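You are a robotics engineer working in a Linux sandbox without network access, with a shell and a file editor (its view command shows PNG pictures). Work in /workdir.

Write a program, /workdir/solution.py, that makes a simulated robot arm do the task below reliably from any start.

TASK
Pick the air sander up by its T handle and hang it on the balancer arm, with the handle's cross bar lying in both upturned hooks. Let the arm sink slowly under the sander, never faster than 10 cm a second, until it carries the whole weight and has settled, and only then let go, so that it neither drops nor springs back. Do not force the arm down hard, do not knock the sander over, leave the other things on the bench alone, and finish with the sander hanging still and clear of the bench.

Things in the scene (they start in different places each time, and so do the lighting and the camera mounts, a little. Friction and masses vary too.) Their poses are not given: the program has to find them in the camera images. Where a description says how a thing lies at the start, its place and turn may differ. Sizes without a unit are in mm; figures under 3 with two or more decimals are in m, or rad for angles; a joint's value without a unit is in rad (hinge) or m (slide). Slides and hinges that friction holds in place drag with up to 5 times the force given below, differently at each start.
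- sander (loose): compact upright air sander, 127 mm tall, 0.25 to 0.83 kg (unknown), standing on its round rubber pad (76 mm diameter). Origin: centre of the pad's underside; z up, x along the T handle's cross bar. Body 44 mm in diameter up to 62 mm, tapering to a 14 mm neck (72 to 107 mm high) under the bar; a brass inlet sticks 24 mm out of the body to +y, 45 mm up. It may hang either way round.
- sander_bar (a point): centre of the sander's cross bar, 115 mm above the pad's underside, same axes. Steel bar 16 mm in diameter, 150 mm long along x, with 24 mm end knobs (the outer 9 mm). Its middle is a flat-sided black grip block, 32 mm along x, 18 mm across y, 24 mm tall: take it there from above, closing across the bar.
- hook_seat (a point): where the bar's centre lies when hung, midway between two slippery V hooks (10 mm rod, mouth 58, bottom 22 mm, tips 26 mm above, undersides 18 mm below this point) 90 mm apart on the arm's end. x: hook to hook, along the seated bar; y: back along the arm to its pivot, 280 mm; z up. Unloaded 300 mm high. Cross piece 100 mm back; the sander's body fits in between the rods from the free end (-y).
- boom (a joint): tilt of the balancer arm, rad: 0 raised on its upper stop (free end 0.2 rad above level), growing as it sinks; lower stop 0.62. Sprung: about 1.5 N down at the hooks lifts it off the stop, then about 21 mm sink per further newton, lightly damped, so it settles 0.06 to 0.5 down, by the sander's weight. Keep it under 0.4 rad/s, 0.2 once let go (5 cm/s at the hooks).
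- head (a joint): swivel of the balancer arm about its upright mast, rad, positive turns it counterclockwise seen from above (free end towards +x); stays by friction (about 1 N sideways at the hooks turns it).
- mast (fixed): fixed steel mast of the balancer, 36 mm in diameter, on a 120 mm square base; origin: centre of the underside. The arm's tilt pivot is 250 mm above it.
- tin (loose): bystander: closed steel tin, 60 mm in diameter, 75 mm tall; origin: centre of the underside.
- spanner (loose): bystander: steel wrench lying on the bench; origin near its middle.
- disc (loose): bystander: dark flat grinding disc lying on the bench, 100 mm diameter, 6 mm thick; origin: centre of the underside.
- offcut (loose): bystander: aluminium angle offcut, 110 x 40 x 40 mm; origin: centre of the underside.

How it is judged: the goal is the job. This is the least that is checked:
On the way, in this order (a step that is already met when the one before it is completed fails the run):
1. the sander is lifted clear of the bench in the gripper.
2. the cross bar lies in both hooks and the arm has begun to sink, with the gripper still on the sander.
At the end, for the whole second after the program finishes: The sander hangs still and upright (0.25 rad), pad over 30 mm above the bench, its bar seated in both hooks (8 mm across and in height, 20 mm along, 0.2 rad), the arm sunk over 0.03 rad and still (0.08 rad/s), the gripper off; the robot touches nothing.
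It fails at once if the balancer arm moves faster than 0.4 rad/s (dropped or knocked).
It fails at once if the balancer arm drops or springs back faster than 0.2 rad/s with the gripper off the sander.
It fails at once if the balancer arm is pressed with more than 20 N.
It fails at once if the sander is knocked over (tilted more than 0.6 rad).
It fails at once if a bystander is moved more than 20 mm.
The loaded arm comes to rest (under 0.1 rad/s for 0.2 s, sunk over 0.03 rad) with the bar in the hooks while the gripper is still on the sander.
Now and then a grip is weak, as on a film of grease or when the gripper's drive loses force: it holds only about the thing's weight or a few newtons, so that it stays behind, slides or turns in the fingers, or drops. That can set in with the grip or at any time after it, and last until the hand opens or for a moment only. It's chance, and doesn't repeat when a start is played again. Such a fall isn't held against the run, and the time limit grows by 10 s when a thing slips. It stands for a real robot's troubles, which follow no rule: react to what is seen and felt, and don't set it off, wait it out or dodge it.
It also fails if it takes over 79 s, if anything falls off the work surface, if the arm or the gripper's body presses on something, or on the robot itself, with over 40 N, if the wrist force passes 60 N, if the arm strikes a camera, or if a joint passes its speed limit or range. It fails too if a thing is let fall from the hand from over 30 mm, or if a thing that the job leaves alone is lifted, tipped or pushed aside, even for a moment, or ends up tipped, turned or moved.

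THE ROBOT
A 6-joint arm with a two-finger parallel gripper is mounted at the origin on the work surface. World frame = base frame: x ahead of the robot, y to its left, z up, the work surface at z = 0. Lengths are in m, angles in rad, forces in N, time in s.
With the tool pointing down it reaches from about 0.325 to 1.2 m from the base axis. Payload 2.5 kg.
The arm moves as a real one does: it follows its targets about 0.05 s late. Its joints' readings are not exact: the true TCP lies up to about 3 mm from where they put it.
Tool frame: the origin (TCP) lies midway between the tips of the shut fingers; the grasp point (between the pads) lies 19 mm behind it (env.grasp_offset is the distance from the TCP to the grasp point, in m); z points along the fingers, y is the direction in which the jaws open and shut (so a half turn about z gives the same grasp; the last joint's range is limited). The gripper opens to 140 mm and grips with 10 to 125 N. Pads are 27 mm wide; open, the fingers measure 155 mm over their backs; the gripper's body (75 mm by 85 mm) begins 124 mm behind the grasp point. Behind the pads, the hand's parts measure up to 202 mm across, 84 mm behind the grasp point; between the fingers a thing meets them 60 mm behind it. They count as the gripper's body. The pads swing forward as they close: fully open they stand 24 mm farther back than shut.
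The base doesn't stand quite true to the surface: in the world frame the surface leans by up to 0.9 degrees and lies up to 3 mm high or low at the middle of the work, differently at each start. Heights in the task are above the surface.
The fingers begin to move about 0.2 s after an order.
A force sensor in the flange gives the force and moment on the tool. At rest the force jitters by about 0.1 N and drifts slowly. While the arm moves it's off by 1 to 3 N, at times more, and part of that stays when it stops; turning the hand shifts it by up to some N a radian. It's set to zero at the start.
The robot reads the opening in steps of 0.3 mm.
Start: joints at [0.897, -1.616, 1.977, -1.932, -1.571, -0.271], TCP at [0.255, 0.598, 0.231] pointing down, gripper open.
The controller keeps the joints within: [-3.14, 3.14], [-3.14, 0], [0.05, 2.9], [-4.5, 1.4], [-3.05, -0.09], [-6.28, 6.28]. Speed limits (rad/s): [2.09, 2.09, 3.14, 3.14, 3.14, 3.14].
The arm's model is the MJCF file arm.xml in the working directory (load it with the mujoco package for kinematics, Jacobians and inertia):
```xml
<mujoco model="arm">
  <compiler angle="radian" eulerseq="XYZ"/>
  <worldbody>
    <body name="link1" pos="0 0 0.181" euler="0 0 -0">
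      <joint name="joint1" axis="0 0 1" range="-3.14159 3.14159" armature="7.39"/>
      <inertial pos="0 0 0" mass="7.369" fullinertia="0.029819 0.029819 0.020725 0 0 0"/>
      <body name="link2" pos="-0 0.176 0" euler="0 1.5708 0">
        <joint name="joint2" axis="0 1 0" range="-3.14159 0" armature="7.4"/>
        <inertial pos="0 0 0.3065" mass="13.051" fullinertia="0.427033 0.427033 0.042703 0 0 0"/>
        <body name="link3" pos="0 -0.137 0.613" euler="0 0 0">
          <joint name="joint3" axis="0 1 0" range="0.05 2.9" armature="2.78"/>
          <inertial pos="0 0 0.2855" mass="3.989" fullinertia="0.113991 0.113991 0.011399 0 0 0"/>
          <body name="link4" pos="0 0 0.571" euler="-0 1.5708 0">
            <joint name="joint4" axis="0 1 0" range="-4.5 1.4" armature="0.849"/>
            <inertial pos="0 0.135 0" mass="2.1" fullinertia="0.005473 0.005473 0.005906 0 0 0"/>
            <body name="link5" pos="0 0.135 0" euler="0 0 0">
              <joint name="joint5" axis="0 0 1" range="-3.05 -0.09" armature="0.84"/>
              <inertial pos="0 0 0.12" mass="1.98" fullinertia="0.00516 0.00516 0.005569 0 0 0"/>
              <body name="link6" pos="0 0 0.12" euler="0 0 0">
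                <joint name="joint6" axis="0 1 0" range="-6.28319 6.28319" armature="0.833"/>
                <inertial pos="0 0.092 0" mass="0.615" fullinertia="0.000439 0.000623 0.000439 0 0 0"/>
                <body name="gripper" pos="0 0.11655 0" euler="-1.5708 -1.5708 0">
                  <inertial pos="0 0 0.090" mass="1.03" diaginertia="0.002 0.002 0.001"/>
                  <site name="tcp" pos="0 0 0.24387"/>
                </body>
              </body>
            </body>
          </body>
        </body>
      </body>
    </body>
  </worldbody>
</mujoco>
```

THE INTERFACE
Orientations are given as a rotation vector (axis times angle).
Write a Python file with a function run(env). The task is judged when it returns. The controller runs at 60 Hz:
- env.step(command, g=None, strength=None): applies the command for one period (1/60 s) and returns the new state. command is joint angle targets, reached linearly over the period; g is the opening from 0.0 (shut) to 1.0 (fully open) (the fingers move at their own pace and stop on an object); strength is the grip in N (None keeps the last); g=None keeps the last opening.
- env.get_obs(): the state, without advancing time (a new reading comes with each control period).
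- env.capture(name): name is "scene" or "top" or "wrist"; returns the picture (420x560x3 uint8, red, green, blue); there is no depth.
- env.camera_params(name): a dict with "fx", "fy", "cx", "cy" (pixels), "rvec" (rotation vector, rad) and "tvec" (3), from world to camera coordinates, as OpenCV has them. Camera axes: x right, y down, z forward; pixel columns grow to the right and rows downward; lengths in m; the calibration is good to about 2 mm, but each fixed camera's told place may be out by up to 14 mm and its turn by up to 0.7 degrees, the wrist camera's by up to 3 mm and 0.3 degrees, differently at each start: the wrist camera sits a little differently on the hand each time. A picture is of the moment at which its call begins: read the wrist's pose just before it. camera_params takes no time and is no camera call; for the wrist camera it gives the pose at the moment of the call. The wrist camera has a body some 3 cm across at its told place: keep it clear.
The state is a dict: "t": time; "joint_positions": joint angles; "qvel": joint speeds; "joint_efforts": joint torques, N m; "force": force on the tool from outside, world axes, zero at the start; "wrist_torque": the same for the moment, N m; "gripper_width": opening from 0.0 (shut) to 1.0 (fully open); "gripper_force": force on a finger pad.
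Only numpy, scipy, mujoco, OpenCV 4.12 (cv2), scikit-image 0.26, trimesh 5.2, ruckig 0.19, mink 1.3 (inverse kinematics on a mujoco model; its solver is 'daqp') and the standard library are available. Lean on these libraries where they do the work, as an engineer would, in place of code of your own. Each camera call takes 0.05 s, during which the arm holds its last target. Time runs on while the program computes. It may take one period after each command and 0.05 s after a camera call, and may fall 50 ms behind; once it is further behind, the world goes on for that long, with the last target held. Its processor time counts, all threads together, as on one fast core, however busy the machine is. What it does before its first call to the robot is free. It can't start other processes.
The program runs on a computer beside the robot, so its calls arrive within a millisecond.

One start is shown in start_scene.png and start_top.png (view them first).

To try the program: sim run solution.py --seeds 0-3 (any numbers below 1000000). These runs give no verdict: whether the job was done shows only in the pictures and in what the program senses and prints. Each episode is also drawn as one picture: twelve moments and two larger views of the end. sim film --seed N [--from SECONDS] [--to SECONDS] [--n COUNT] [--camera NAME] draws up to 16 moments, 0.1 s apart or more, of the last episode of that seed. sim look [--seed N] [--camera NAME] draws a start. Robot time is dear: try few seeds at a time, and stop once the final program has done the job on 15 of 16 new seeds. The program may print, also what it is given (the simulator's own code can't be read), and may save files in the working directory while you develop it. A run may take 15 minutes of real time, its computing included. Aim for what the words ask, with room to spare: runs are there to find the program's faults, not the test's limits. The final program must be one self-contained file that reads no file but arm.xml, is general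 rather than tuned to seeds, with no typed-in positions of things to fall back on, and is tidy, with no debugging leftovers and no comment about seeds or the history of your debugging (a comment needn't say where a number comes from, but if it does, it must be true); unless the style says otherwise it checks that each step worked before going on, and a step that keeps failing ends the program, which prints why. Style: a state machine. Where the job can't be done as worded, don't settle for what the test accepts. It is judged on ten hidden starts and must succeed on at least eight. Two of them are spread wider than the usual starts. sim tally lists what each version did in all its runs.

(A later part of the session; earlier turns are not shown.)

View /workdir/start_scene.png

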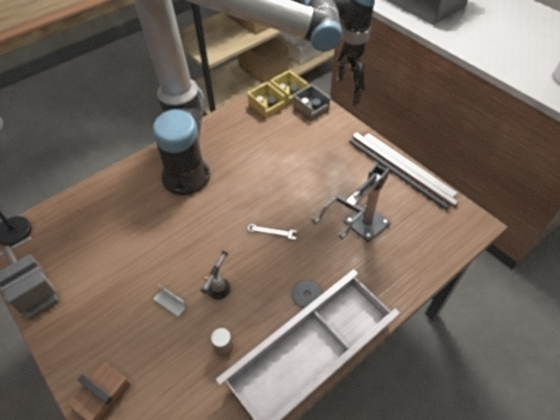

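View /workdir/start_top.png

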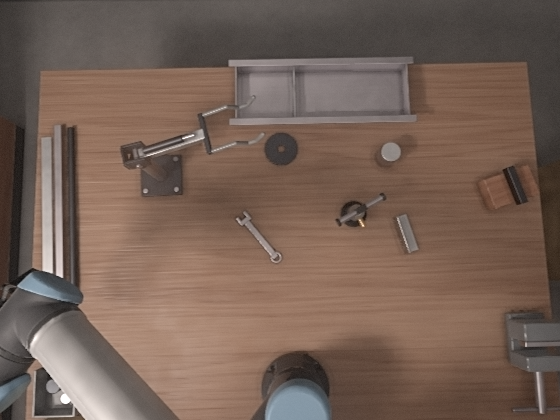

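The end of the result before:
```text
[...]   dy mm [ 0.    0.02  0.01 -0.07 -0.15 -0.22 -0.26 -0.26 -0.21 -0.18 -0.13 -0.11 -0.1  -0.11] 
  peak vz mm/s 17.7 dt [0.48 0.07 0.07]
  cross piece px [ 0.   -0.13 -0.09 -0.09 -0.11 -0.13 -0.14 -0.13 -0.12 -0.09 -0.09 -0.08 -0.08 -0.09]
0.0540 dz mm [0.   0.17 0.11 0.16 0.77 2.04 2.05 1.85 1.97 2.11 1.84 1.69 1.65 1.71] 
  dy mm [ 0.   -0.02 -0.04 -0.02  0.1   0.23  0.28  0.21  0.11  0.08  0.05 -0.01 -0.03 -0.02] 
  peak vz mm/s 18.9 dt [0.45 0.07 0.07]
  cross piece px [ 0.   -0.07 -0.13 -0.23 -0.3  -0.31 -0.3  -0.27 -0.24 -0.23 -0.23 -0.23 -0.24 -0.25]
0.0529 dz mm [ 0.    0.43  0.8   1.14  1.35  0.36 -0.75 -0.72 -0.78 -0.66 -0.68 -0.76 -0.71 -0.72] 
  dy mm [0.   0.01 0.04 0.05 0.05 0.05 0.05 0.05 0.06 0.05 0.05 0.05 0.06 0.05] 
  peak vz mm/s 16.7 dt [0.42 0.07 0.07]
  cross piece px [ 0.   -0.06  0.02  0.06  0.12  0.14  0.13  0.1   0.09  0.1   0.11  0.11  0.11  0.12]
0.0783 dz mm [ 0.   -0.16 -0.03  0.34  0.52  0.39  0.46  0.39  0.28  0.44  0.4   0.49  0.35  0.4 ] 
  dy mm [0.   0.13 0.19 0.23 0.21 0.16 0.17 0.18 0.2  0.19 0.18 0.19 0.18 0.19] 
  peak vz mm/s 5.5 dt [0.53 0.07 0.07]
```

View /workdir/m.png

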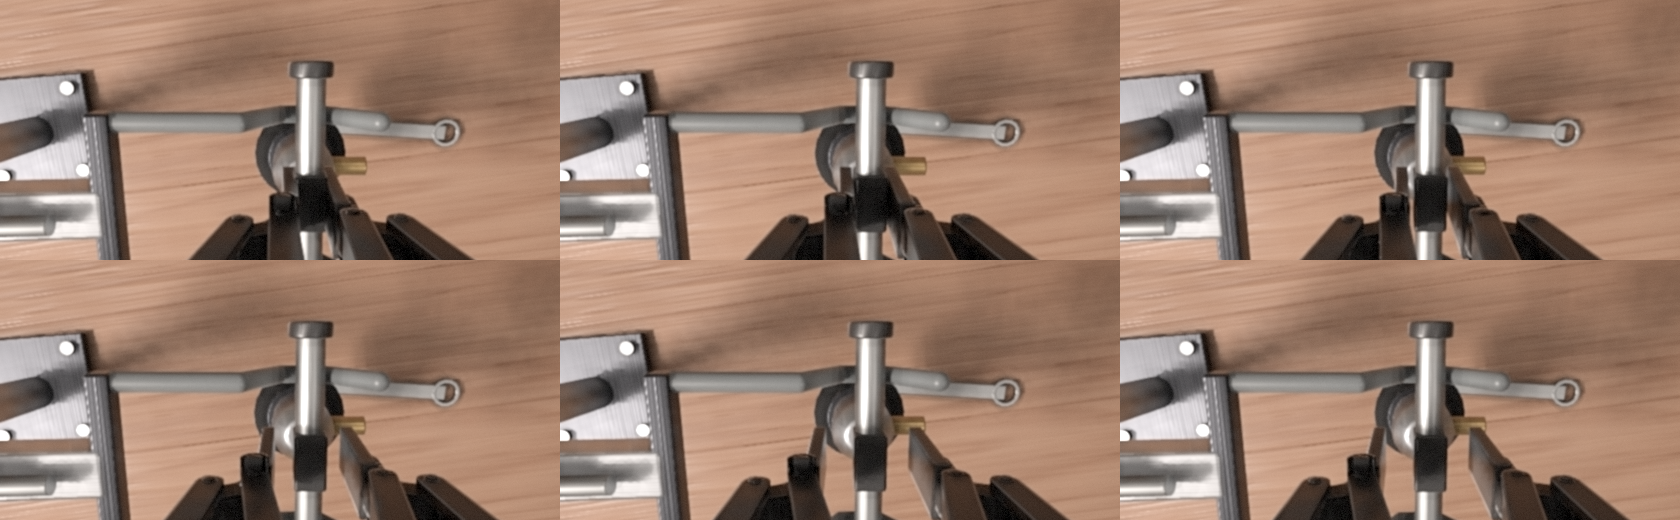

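```bash
cd /workdir; sim run solution.py --seeds 100-107 | tee o1.txt | grep -v drawn
```

```text
seed 100: ran (30.66 s, 0.78 s of it while the program computed)
  peaks (forces smoothed over 0.04 s; joint_speed as a share of its limit): {'wrist_N': 7.48, 'joint_speed': 0.49}
  printed:
      7.5 s  hook seat at [0.5601 0.1882 0.3022], yaw 0.082, match 90%
     11.1 s  sander's bar at [ 0.4425 -0.1007  0.1188], yaw 0.776, match 77%
     14.3 s  lifted: 3.55 N, slid -0.8 mm, turned -0.003 rad
     17.2 s  at the hooks: slid -0.5 mm, turned -0.001 rad
     21.9 s  sunk 0.115 rad, the hand bears 0.47 N
     23.2 s  sunk 0.148 rad, the hand bears 0.04 N
     26.2 s  sunk 0.148 rad, out -4.9 mm: the hand bears -0.00 N down, 0.67 N outward, 0.034 N m
     29.0 s  hanging [-0.1  0.1 -1.1] mm from where it was let go, 0.014 rad from upright
     29.4 s  done: the sander hangs still in the hooks
seed 101: ran (40.5 s, 1.12 s of it while the program computed)
  peaks (forces smoothed over 0.04 s; joint_speed as a share of its limit): {'wrist_N': 11.86, 'joint_speed': 0.48}
  printed:
      7.7 s  hook seat at [0.5707 0.1354 0.2908], yaw -0.073, match 94%
     11.4 s  sander's bar at [ 0.6512 -0.1822  0.1075], yaw 1.012, match 80%
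     14.6 s  LIFT failed: the hand bears -1.0 N, which is not the sander's weight
     20.3 s  sander's bar at [ 0.6509 -0.1821  0.1075], yaw 1.013, match 80%
     23.4 s  lifted: 3.76 N, slid -0.9 mm, turned 0.002 rad
     26.7 s  at the hooks: slid 1.2 mm, turned -0.005 rad
     31.7 s  sunk 0.127 rad, the hand bears 0.57 N
     33.0 s  sunk 0.168 rad, the hand bears 0.07 N
     36.0 s  sunk 0.168 rad, out -4.9 mm: the hand bears 0.02 N down, 0.60 N outward, 0.008 N m
     38.8 s  hanging [ 0.7 -0.4  0.5] mm from where it was let go, 0.011 rad from upright
     39.2 s  done: the sander hangs still in the hooks
seed 102: ran (30.47 s, 0.83 s of it while the program computed)
  peaks (forces smoothed over 0.04 s; joint_speed as a share of its limit): {'wrist_N': 6.61, 'joint_speed': 0.49}
  printed:
      7.4 s  hook seat at [0.4925 0.2243 0.2944], yaw 0.023, match 94%
     10.8 s  sander's bar at [ 0.5136 -0.1075  0.112 ], yaw 0.547, match 75%
     14.0 s  lifted: 3.90 N, slid 0.9 mm, turned -0.002 rad
     16.8 s  at the hooks: slid 0.5 mm, turned -0.001 rad
     21.6 s  sunk 0.135 rad, the hand bears 0.55 N
     22.9 s  sunk 0.174 rad, the hand bears 0.00 N
     26.0 s  sunk 0.174 rad, out -5.0 mm: the hand bears -0.06 N down, 0.51 N outward, 0.033 N m
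     28.8 s  hanging [-0.  -0.  -0.6] mm from where it was let go, 0.013 rad from upright
     29.2 s  done: the sander hangs still in the hooks
seed 103: ran (32.43 s, 0.78 s of it while the program computed)
  peaks (forces smoothed over 0.04 s; joint_speed as a share of its limit): {'wrist_N': 7.25, 'joint_speed': 0.49}
  printed:
      7.6 s  hook seat at [0.5415 0.037  0.293 ], yaw 0.201, match 86%
     11.2 s  sander's bar at [ 0.4125 -0.2111  0.1081], yaw 1.018, match 75%
     14.4 s  lifted: 4.92 N, slid -1.8 mm, turned 0.003 rad
     17.4 s  at the hooks: slid -2.1 mm, turned 0.001 rad
     22.7 s  sunk 0.192 rad, the hand bears 0.84 N
     24.1 s  sunk 0.252 rad, the hand bears 0.05 N
     26.9 s  sunk 0.252 rad, out 3.6 mm: the hand bears 0.17 N down, -0.56 N outward, -0.005 N m
     27.9 s  sunk 0.263 rad, out 3.5 mm: the hand bears -0.00 N down, -0.87 N outward, 0.009 N m
     30.7 s  hanging [-0.9  0.4 -1.9] mm from where it was let go, 0.009 rad from upright
     31.1 s  done: the sander hangs still in the hooks
seed 104: ran (32.38 s, 0.57 s of it while the program computed)
  peaks (forces smoothed over 0.04 s; joint_speed as a share of its limit): {'wrist_N': 8.34, 'joint_speed': 0.48}
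  printed:
      7.1 s  hook seat at [0.5044 0.2069 0.3017], yaw -0.137, match 94%
     10.2 s  sander's bar at [ 0.6384 -0.0756  0.119 ], yaw -0.438, match 79%
     13.4 s  lifted: 7.15 N, slid -0.0 mm, turned -0.005 rad
     16.2 s  at the hooks: slid -0.3 mm, turned -0.002 rad
     22.5 s  sunk 0.318 rad, the hand bears 1.29 N
     24.2 s  sunk 0.410 rad, the hand bears -0.07 N
     26.9 s  sunk 0.410 rad, out 3.1 mm: the hand bears 0.07 N down, -0.78 N outward, 0.010 N m
     27.9 s  sunk 0.414 rad, out 3.1 mm: the hand bears -0.00 N down, -0.39 N outward, 0.011 N m
     30.7 s  hanging [-0.2  0.1 -0.7] mm from where it was let go, 0.009 rad from upright
     31.1 s  done: the sander hangs still in the hooks
seed 105: ran (29.8 s, 0.57 s of it while the program computed)
  peaks (forces smoothed over 0.04 s; joint_speed as a share of its limit): {'wrist_N': 6.54, 'joint_speed': 0.47}
  printed:
      7.4 s  hook seat at [0.5983 0.1144 0.3062], yaw -0.047, match 94%
     10.3 s  sander's bar at [ 0.5269 -0.0916  0.1222], yaw 0.258, match 81%
     13.5 s  lifted: 4.11 N, slid -1.1 mm, turned -0.001 rad
     16.0 s  at the hooks: slid -1.6 mm, turned 0.002 rad
     20.9 s  sunk 0.147 rad, the hand bears 0.56 N
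     22.2 s  sunk 0.187 rad, the hand bears 0.04 N
     25.3 s  sunk 0.187 rad, out -5.0 mm: the hand bears 0.00 N down, 0.66 N outward, -0.006 N m
     28.1 s  hanging [-0.3 -0.3 -2.2] mm from where it was let go, 0.004 rad from upright
     28.5 s  done: the sander hangs still in the hooks
seed 106: ran (30.26 s, 0.74 s of it while the program computed)
  peaks (forces smoothed over 0.04 s; joint_speed as a share of its limit): {'wrist_N': 6.26, 'joint_speed': 0.5}
  printed:
      7.3 s  hook seat at [0.5925 0.1189 0.2952], yaw 0.166, match 96%
     11.0 s  sander's bar at [ 0.4495 -0.0809  0.1101], yaw 1.179, match 77%
     14.2 s  lifted: 2.77 N, slid -1.8 mm, turned -0.000 rad
     17.2 s  at the hooks: slid -2.1 mm, turned 0.003 rad
     21.8 s  sunk 0.072 rad, the hand bears 0.27 N
     22.9 s  sunk 0.090 rad, the hand bears 0.04 N
     25.8 s  sunk 0.090 rad, out -4.5 mm: the hand bears 0.01 N down, 0.56 N outward, 0.030 N m
     28.6 s  hanging [-0.4  0.5 -2.2] mm from where it was let go, 0.012 rad from upright
     29.0 s  done: the sander hangs still in the hooks
seed 107: ran (32.61 s, 0.62 s of it while the program computed)
  peaks (forces smoothed over 0.04 s; joint_speed as a share of its limit): {'wrist_N': 8.46, 'joint_speed': 0.52}
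  printed:
      7.5 s  hook seat at [0.4987 0.0339 0.3004], yaw 0.035, match 94%
     10.5 s  sander's bar at [ 0.4866 -0.2726  0.1157], yaw -0.919, match 84%
     13.7 s  lifted: 7.11 N, slid -1.4 mm, turned -0.006 rad
     16.4 s  at the hooks: slid -1.7 mm, turned -0.002 rad
     22.7 s  sunk 0.316 rad, the hand bears 1.26 N
     24.4 s  sunk 0.406 rad, the hand bears -0.04 N
     27.1 s  sunk 0.406 rad, out 3.4 mm: the hand bears 0.09 N down, -0.24 N outward, 0.036 N m
     28.1 s  sunk 0.411 rad, out 3.4 mm: the hand bears 0.01 N down, -0.42 N outward, 0.034 N m
     30.9 s  hanging [ 0.2  0.  -1.4] mm from where it was let go, 0.005 rad from upright
     31.3 s  done: the sander hangs still in the hooks
8 run
```

```bash
cd /workdir; sim film --seed 101 --from 13 --to 16.5 --n 12 --camera wrist | tee f.txt; cp $(grep -o '/workdir/pics/[^ ]*png' f.txt | head -1) m3.png; sim run solution.py --seeds 108-115 | tee o2.txt | grep -v drawn; python - <<'E'
import re,cv2,numpy as np
fs=re.findall(r'/workdir/pics/\S+png',open('o1.txt').read()+open('o2.txt').read())
ims=[]
for f in fs:
    im=cv2.imread(f)[675:,:600]; ims.append(cv2.resize(im,(450,338)))
cv2.imwrite('m.png',np.vstack([np.hstack(ims[i:i+4]) for i in range(0,len(ims),4)]));print(len(fs))
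E
```

View /workdir/m3.png

View /workdir/m.png

```text
picture: /workdir/pics/part_0_101.png
seed 108: ran (32.09 s, 0.64 s of it while the program computed)
  peaks (forces smoothed over 0.04 s; joint_speed as a share of its limit): {'wrist_N': 8.07, 'joint_speed': 0.55}
  printed:
      7.4 s  hook seat at [0.4667 0.0902 0.2923], yaw -0.149, match 91%
     10.5 s  sander's bar at [ 0.543  -0.2093  0.1081], yaw -0.949, match 81%
     13.7 s  lifted: 5.99 N, slid -1.6 mm, turned -0.004 rad
     16.5 s  at the hooks: slid -1.9 mm, turned -0.003 rad
     22.3 s  sunk 0.252 rad, the hand bears 1.03 N
     23.9 s  sunk 0.326 rad, the hand bears -0.01 N
     26.6 s  sunk 0.326 rad, out 3.3 mm: the hand bears 0.13 N down, -0.34 N outward, -0.025 N m
     27.6 s  sunk 0.333 rad, out 3.3 mm: the hand bears -0.01 N down, -0.61 N outward, -0.005 N m
     30.4 s  hanging [-0.4  0.4 -1.5] mm from where it was let go, 0.004 rad from upright
     30.8 s  done: the sander hangs still in the hooks
seed 109: ran (32.37 s, 0.47 s of it while the program computed)
  peaks (forces smoothed over 0.04 s; joint_speed as a share of its limit): {'wrist_N': 9.37, 'joint_speed': 0.63}
  printed:
      7.1 s  hook seat at [0.5089 0.171  0.3002], yaw -0.010, match 95%
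     10.2 s  sander's bar at [ 0.4055 -0.2184  0.1167], yaw -0.655, match 75%
     13.4 s  lifted: 8.12 N, slid -0.6 mm, turned -0.004 rad
     16.5 s  at the hooks: slid -0.4 mm, turned -0.001 rad
     23.2 s  sunk 0.372 rad, the hand bears 1.46 N
     25.1 s  sunk 0.477 rad, the hand bears -0.13 N
     27.8 s  sunk 0.477 rad, out 3.6 mm: the hand bears 0.05 N down, -0.71 N outward, -0.005 N m
     30.7 s  hanging [-0.2  0.8 -0.8] mm from where it was let go, 0.009 rad from upright
     31.1 s  done: the sander hangs still in the hooks
seed 110: ran (32.37 s, 1.23 s of it while the program computed)
  peaks (forces smoothed over 0.04 s; joint_speed as a share of its limit): {'wrist_N': 8.09, 'joint_speed': 0.5}
  printed:
      8.0 s  hook seat at [0.5466 0.1066 0.2934], yaw -0.116, match 92%
     11.1 s  sander's bar at [ 0.4572 -0.1531  0.1096], yaw -1.587, match 74%
     14.3 s  lifted: 4.95 N, slid -0.4 mm, turned -0.007 rad
     17.3 s  at the hooks: slid -1.4 mm, turned -0.001 rad
     22.6 s  sunk 0.194 rad, the hand bears 0.87 N
     24.1 s  sunk 0.256 rad, the hand bears 0.02 N
     26.8 s  sunk 0.256 rad, out 3.5 mm: the hand bears 0.15 N down, -0.46 N outward, -0.030 N m
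     27.9 s  sunk 0.265 rad, out 3.4 mm: the hand bears -0.02 N down, -0.72 N outward, -0.006 N m
     30.7 s  hanging [-0.2  0.2 -1.5] mm from where it was let go, 0.007 rad from upright
     31.1 s  done: the sander hangs still in the hooks
seed 111: ran (40.11 s, 0.71 s of it while the program computed)
  peaks (forces smoothed over 0.04 s; joint_speed as a share of its limit): {'wrist_N': 11.49, 'joint_speed': 0.52}
  printed:
      7.7 s  hook seat at [0.634  0.0465 0.3026], yaw 0.131, match 86%
     11.0 s  sander's bar at [ 0.4614 -0.0373  0.1184], yaw 0.951, match 78%
     14.2 s  LIFT failed: the hand bears -0.6 N, which is not the sander's weight
     19.8 s  sander's bar at [ 0.461  -0.0373  0.118 ], yaw 0.951, match 78%
     23.0 s  lifted: 3.55 N, slid -1.0 mm, turned 0.000 rad
     26.6 s  at the hooks: slid -2.4 mm, turned -0.005 rad
     31.4 s  sunk 0.115 rad, the hand bears 0.48 N
     32.6 s  sunk 0.149 rad, the hand bears 0.04 N
     35.6 s  sunk 0.149 rad, out -4.8 mm: the hand bears -0.03 N down, 0.27 N outward, -0.004 N m
     38.4 s  hanging [-0.1 -0.3 -1.3] mm from where it was let go, 0.017 rad from upright
     38.8 s  done: the sander hangs still in the hooks
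seed 112: ran (32.77 s, 0.69 s of it while the program computed)
  peaks (forces smoothed over 0.04 s; joint_speed as a share of its limit): {'wrist_N': 7.71, 'joint_speed': 0.59}
  printed:
      7.4 s  hook seat at [0.4306 0.0648 0.2931], yaw -0.275, match 95%
     10.6 s  sander's bar at [ 0.5321 -0.0847  0.109 ], yaw 0.220, match 88%
     13.8 s  lifted: 6.57 N, slid -1.4 mm, turned -0.004 rad
     16.9 s  at the hooks: slid -1.2 mm, turned -0.001 rad
     22.9 s  sunk 0.285 rad, the hand bears 1.18 N
     24.6 s  sunk 0.369 rad, the hand bears -0.02 N
     27.3 s  sunk 0.369 rad, out 3.4 mm: the hand bears 0.09 N down, -0.45 N outward, 0.043 N m
     28.3 s  sunk 0.375 rad, out 3.3 mm: the hand bears 0.01 N down, -0.33 N outward, 0.041 N m
     31.1 s  hanging [-0.2  0.1 -1.7] mm from where it was let go, 0.004 rad from upright
     31.5 s  done: the sander hangs still in the hooks
seed 113: ran (33.42 s, 0.97 s of it while the program computed)
  peaks (forces smoothed over 0.04 s; joint_speed as a share of its limit): {'wrist_N': 7.63, 'joint_speed': 0.52}
  printed:
      7.9 s  hook seat at [0.4814 0.026  0.3035], yaw -0.008, match 95%
     11.2 s  sander's bar at [ 0.6542 -0.1412  0.1177], yaw -1.380, match 73%
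     14.3 s  lifted: 6.48 N, slid -2.1 mm, turned -0.004 rad
     17.5 s  at the hooks: slid -2.9 mm, turned -0.001 rad
     23.5 s  sunk 0.280 rad, the hand bears 1.18 N
     25.2 s  sunk 0.365 rad, the hand bears 0.01 N
     27.9 s  sunk 0.365 rad, out 3.5 mm: the hand bears 0.11 N down, -0.45 N outward, -0.020 N m
     28.9 s  sunk 0.371 rad, out 3.5 mm: the hand bears 0.01 N down, -0.49 N outward, -0.017 N m
     31.7 s  hanging [-0.3  0.4 -1. ] mm from where it was let go, 0.009 rad from upright
     32.1 s  done: the sander hangs still in the hooks
seed 114: ran (30.19 s, 0.91 s of it while the program computed)
  peaks (forces smoothed over 0.04 s; joint_speed as a share of its limit): {'wrist_N': 6.0, 'joint_speed': 0.65}
  printed:
      7.6 s  hook seat at [0.5006 0.1313 0.293 ], yaw 0.075, match 91%
     10.8 s  sander's bar at [ 0.4457 -0.282   0.1089], yaw -0.125, match 84%
     14.0 s  lifted: 3.17 N, slid -0.6 mm, turned -0.002 rad
     17.1 s  at the hooks: slid -0.5 mm, turned 0.002 rad
     21.6 s  sunk 0.094 rad, the hand bears 0.16 N
     24.5 s  sunk 0.094 rad, out -4.3 mm: the hand bears 0.17 N down, 0.70 N outward, -0.012 N m
     25.5 s  sunk 0.104 rad, out -4.2 mm: the hand bears 0.01 N down, 0.09 N outward, 0.008 N m
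     28.5 s  hanging [-0.1  0.5 -4.8] mm from where it was let go, 0.010 rad from upright
     28.9 s  done: the sander hangs still in the hooks
seed 115: ran (31.77 s, 0.61 s of it while the program computed)
  peaks (forces smoothed over 0.04 s; joint_speed as a share of its limit): {'wrist_N': 5.99, 'joint_speed': 0.53}
  printed:
      7.1 s  hook seat at [0.4573 0.1998 0.2982], yaw -0.148, match 93%
     10.4 s  sander's bar at [ 0.569  -0.2145  0.1152], yaw -0.322, match 80%
     13.5 s  lifted: 4.94 N, slid -0.4 mm, turned -0.006 rad
     16.7 s  at the hooks: slid -0.4 mm, turned -0.005 rad
     22.1 s  sunk 0.194 rad, the hand bears 0.81 N
     23.5 s  sunk 0.251 rad, the hand bears -0.00 N
     26.2 s  sunk 0.251 rad, out 3.5 mm: the hand bears 0.15 N down, -0.50 N outward, 0.008 N m
     27.3 s  sunk 0.260 rad, out 3.5 mm: the hand bears -0.02 N down, -0.69 N outward, 0.023 N m
     30.1 s  hanging [ 0.   0.3 -1. ] mm from where it was let go, 0.002 rad from upright
     30.5 s  done: the sander hangs still in the hooks
8 run
16
```

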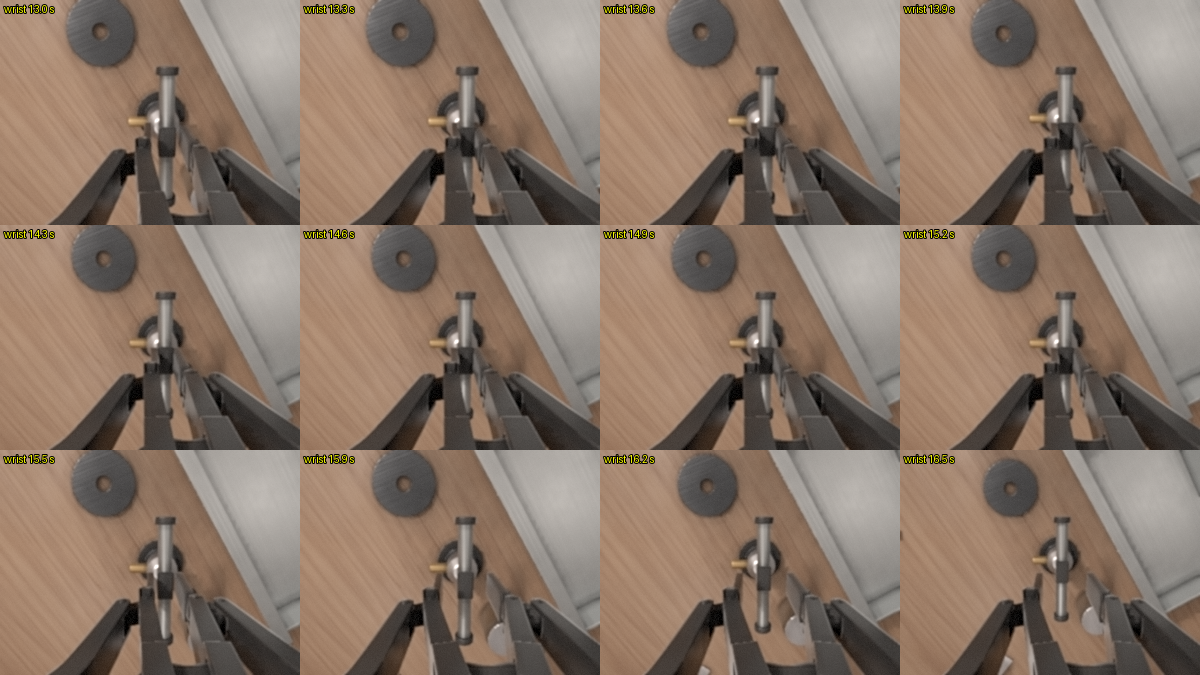

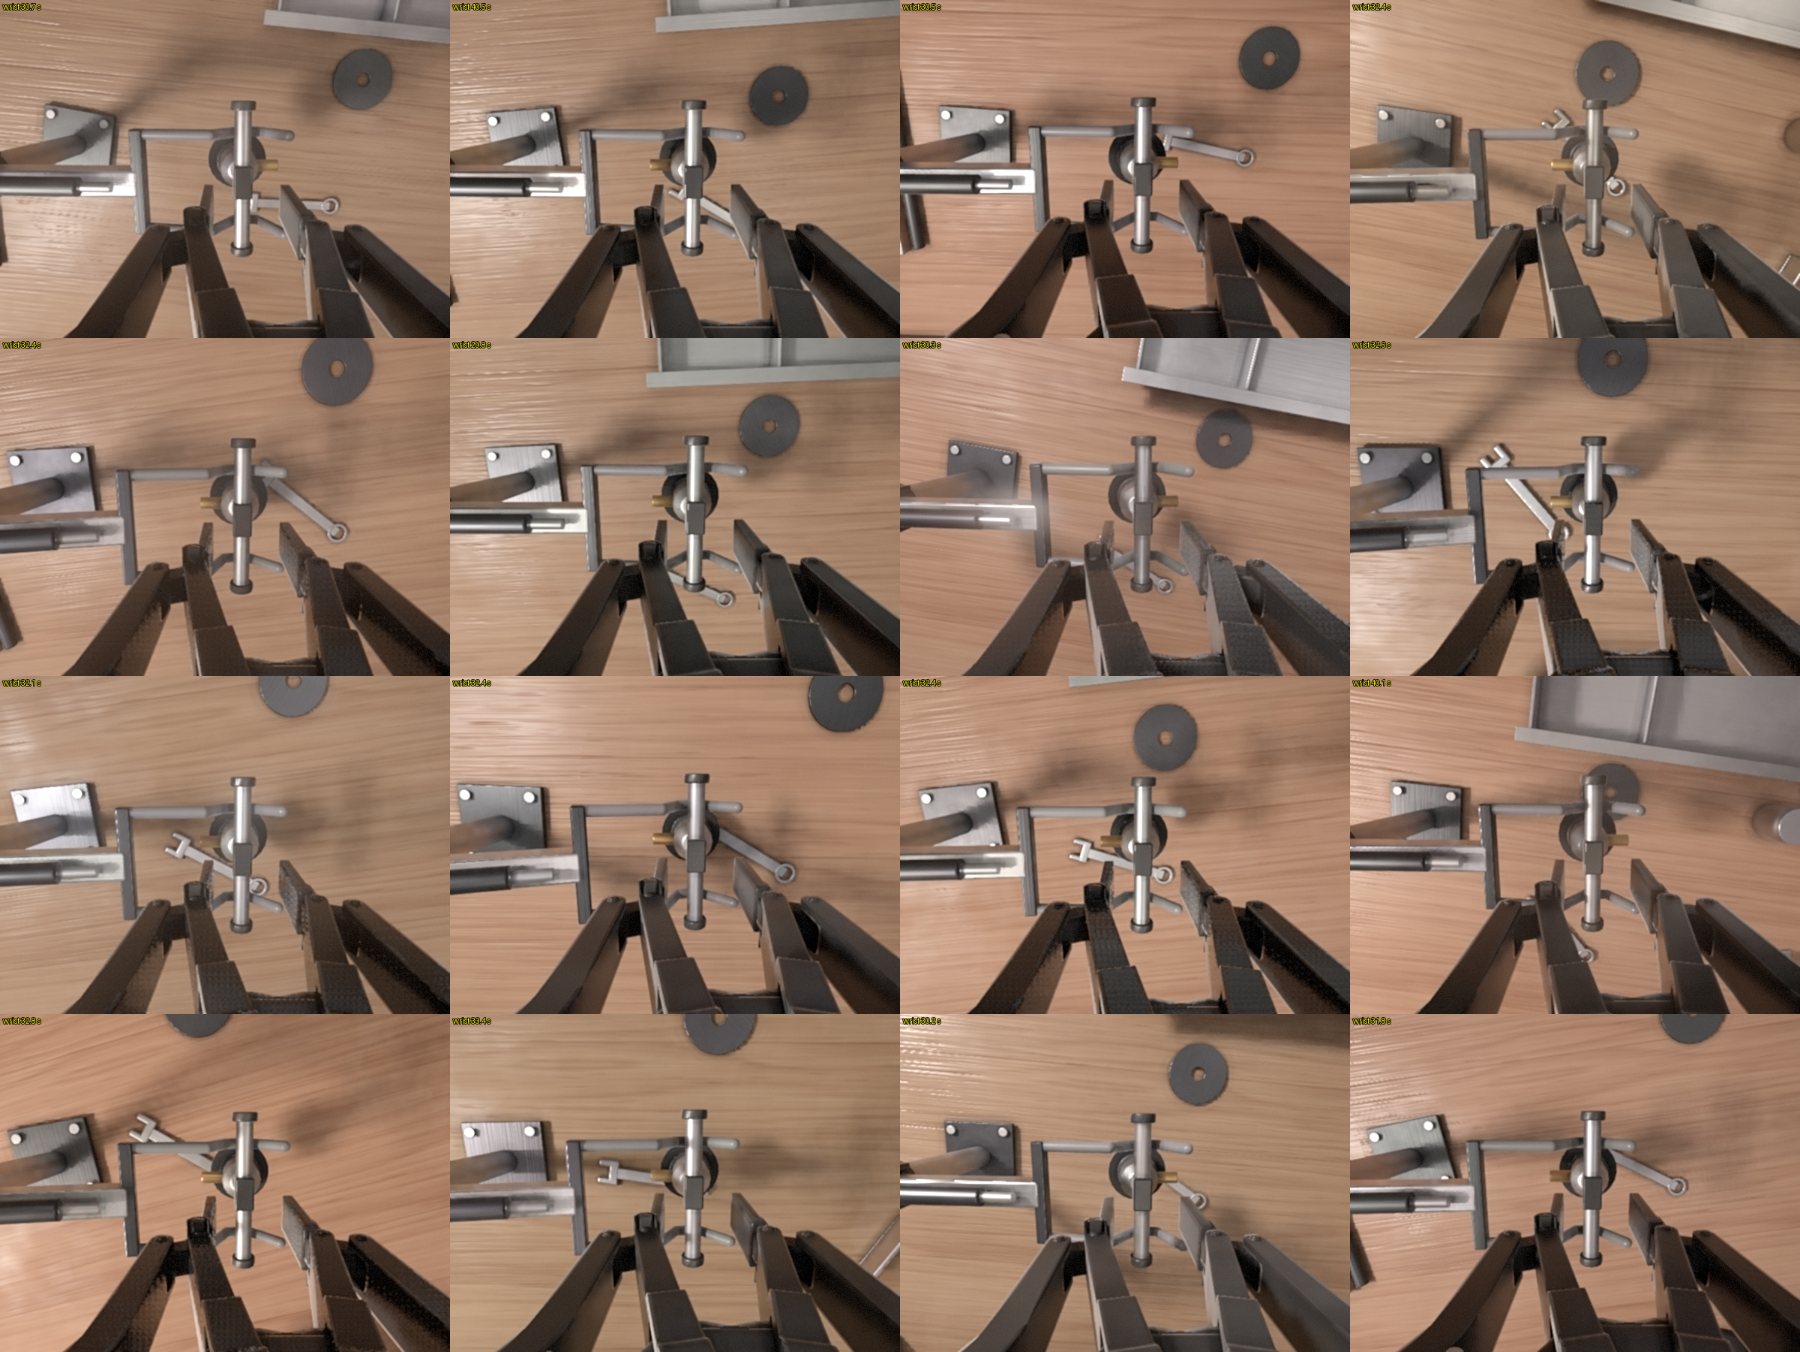

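```bash
cd /workdir; cp $(grep 'seed 111 drawn' o2.txt | grep -o '/workdir.*png') m.png; sim tally; wc -l solution.py; sed -n 1,75p solution.py; grep -n -i -E "seed|pickle|debug|open\(" solution.py; python - <<'E'
import ast,re
s=open('/workdir/solution.py').read();t=ast.parse(s)
names=[n.name for n in ast.walk(t) if isinstance(n,(ast.FunctionDef,ast.ClassDef))]+[a.name.split('.')[-1] for n in ast.walk(t) if isinstance(n,(ast.Import,ast.ImportFrom)) for a in n.names]+re.findall(r'^([A-Z_]+) =',s,re.M)
print([n for n in names if len(re.findall(r'\b'+n+r'\b',s))<2])
E
```

View /workdir/m.png

```text
version 1, p0.py: 1 runs, on seeds 0; peak wrist force 0 N, highest fall 0 mm, largest shift of a thing to be left alone 0 mm
version 2, p1.py: 1 runs, on seeds 0; peak wrist force 1 N, highest fall 0 mm, largest shift of a thing to be left alone 0 mm
version 3, x.py: 1 runs, on seeds 0; peak wrist force 2 N, highest fall 0 mm, largest shift of a thing to be left alone 0 mm
version 4, x.py: 1 runs, on seeds 0; peak wrist force 15 N, highest fall 0 mm, largest shift of a thing to be left alone 0 mm
version 5, x.py: 3 runs, on seeds 1-3; peak wrist force 8 N, highest fall 0 mm, largest shift of a thing to be left alone 0 mm
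version 6, x.py: 5 runs, on seeds 2,4-5,7,9; peak wrist force 9 N, highest fall 0 mm, largest shift of a thing to be left alone 0 mm
version 7, y.py: 6 runs, on seeds 2-5,7,9; peak wrist force 15 N, highest fall 199 mm, largest shift of a thing to be left alone 0 mm
version 8, solution.py as it stands: 16 runs, on seeds 100-115; peak wrist force 12 N, highest fall 0 mm, largest shift of a thing to be left alone 0 mm
988 solution.py
"""Hang the air sander on the balancer arm.

All poses are in a level frame: the robot's base frame turned so that z is true vertical.
The hand is placed by a "stance": x, y, z of the grasp point, yaw, and lean about the closing axis.
"""
import enum
import functools
import itertools
from collections import Counter, deque
from dataclasses import dataclass, replace

import cv2
import mink
import mujoco
import numpy as np
import ruckig
import trimesh
from scipy.linalg import null_space
from scipy.ndimage import maximum_filter
from scipy.optimize import least_squares
from scipy.spatial import ConvexHull, KDTree
from scipy.spatial.transform import Rotation
from skimage.feature import peak_local_max

DT = 1 / 60
GRAVITY = 9.81
FULL_OPENING = 0.140
CAMERA_IN_HAND = np.array([0.0725, 0.0174, 0.205])
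SENSOR_LEVER = 0.32         # moment at the flange per newton sideways at the grasp point
MIN_RADIUS = 0.36           # nearest to the base axis that the hand goes to look
WORK_REACH = 0.55           # half the side of the square searched in front of the robot

BAR_HEIGHT = 0.115
BLOCK_WIDTH = 0.018
SEAT_HEIGHT = 0.300
BOOM_LENGTH = 0.280
BOOM_RAISE = 0.2
MAX_SINK = 0.58             # rad, short of the lower stop
PIVOT_HEIGHT = 0.250
PRELOAD = 1.5               # N that lift the balancer arm off its stop
COMPLIANCE = 0.021          # m of sink per further N
WALL_STIFFNESS = 10000      # N/m, of the held bar against the side of a hook
WEIGHTS = (2.0, 9.0)        # N, plausible for the sander

HOVER = 0.385               # height of the grasp point at which the empty hand clears everything
GRIP_DEPTH = 0.003          # of the bar's centre behind the grasp point
GRIP_FORCE, FULL_FORCE = 80, 125
READY_OPENING = 0.050
TRIAL_LIFT = 0.020
CARRY_LIFT = 0.100          # puts the pad above the tin
ENTRY_GAP = 0.13            # of the bar in front of the seat before going in
ENTRY_RISE = 0.058          # of the bar above the seat while going in
ENTRY_TILT = -ENTRY_RISE / BOOM_LENGTH
BALANCED = 0.06             # N that the hand may still bear when it lets go
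MAX_FAILURES = 3            # of any one step

# Shares of a thing's outline that must be found in the pictures.
FAIR_MATCH, GOOD_MATCH, CLEAR_MATCH = 0.5, 0.6, 0.75

# Limits of (speed, acceleration, turning speed).
FAST = (0.5, 1.4, 1.5)
CARRY = (0.25, 0.5, 1.0)
NEAR = (0.12, 0.4, 0.5)
SINK = (0.035, 0.12, 0.1)
TOUCH = (0.015, 0.08, 0.1)
SET_DOWN = (0.008, 0.08, 0.1)
PROBE = (0.004, 0.04, 0.05)


# ---------------------------------------------------------------- shapes

def pose(position, rotation=None):
    T = np.eye(4)
    T[:3, 3] = position
    if rotation is not None:
['measure_hooks', 'locate', 'carry', 'balance', 'release', 'verify', 'put_back', 'recover', 'numpy']
```

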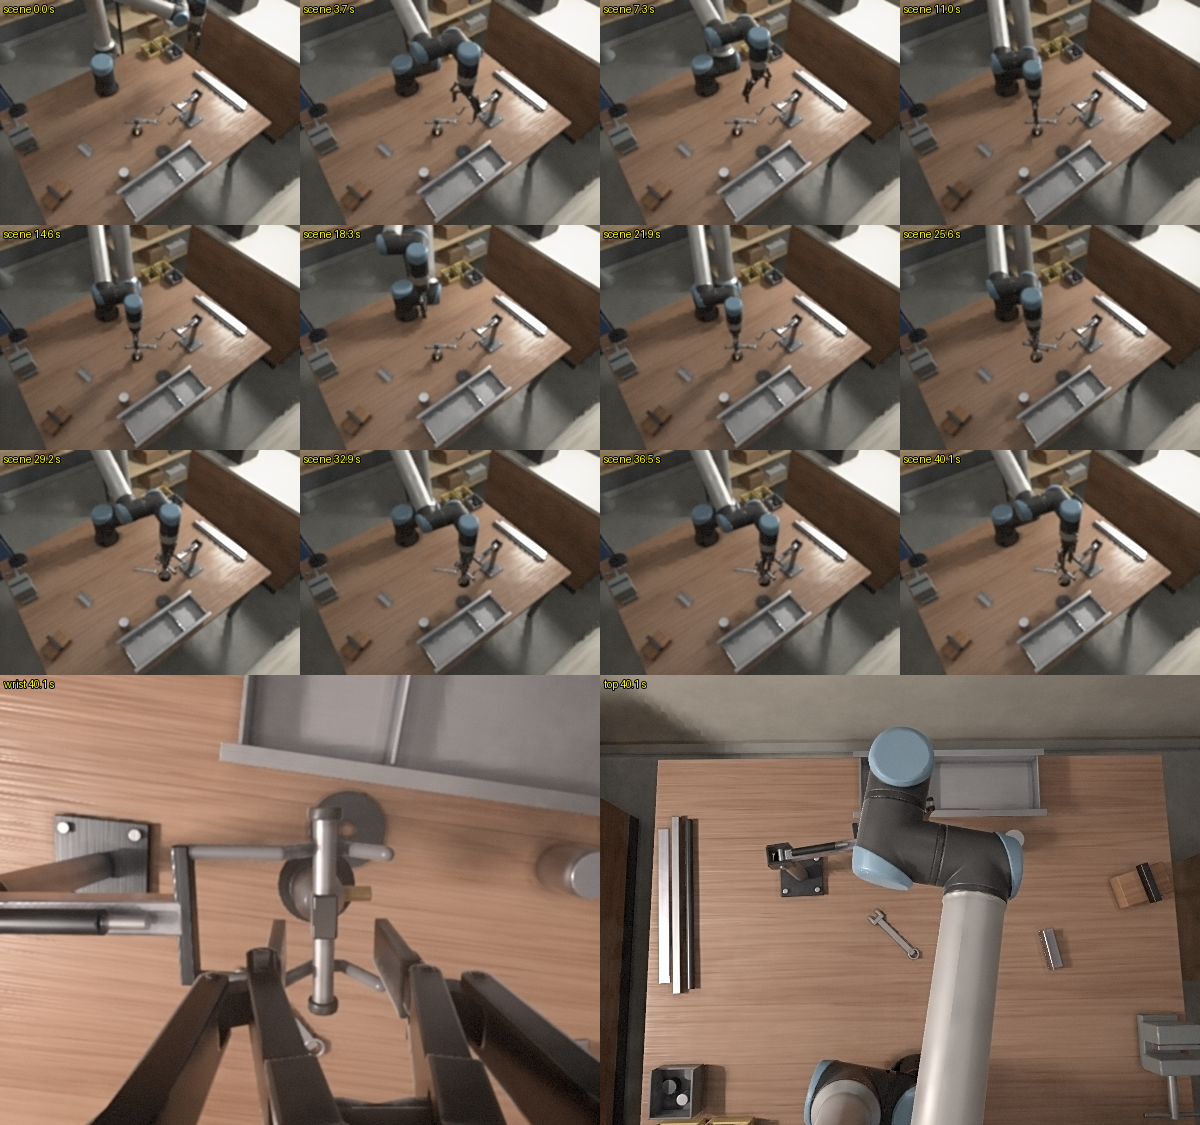

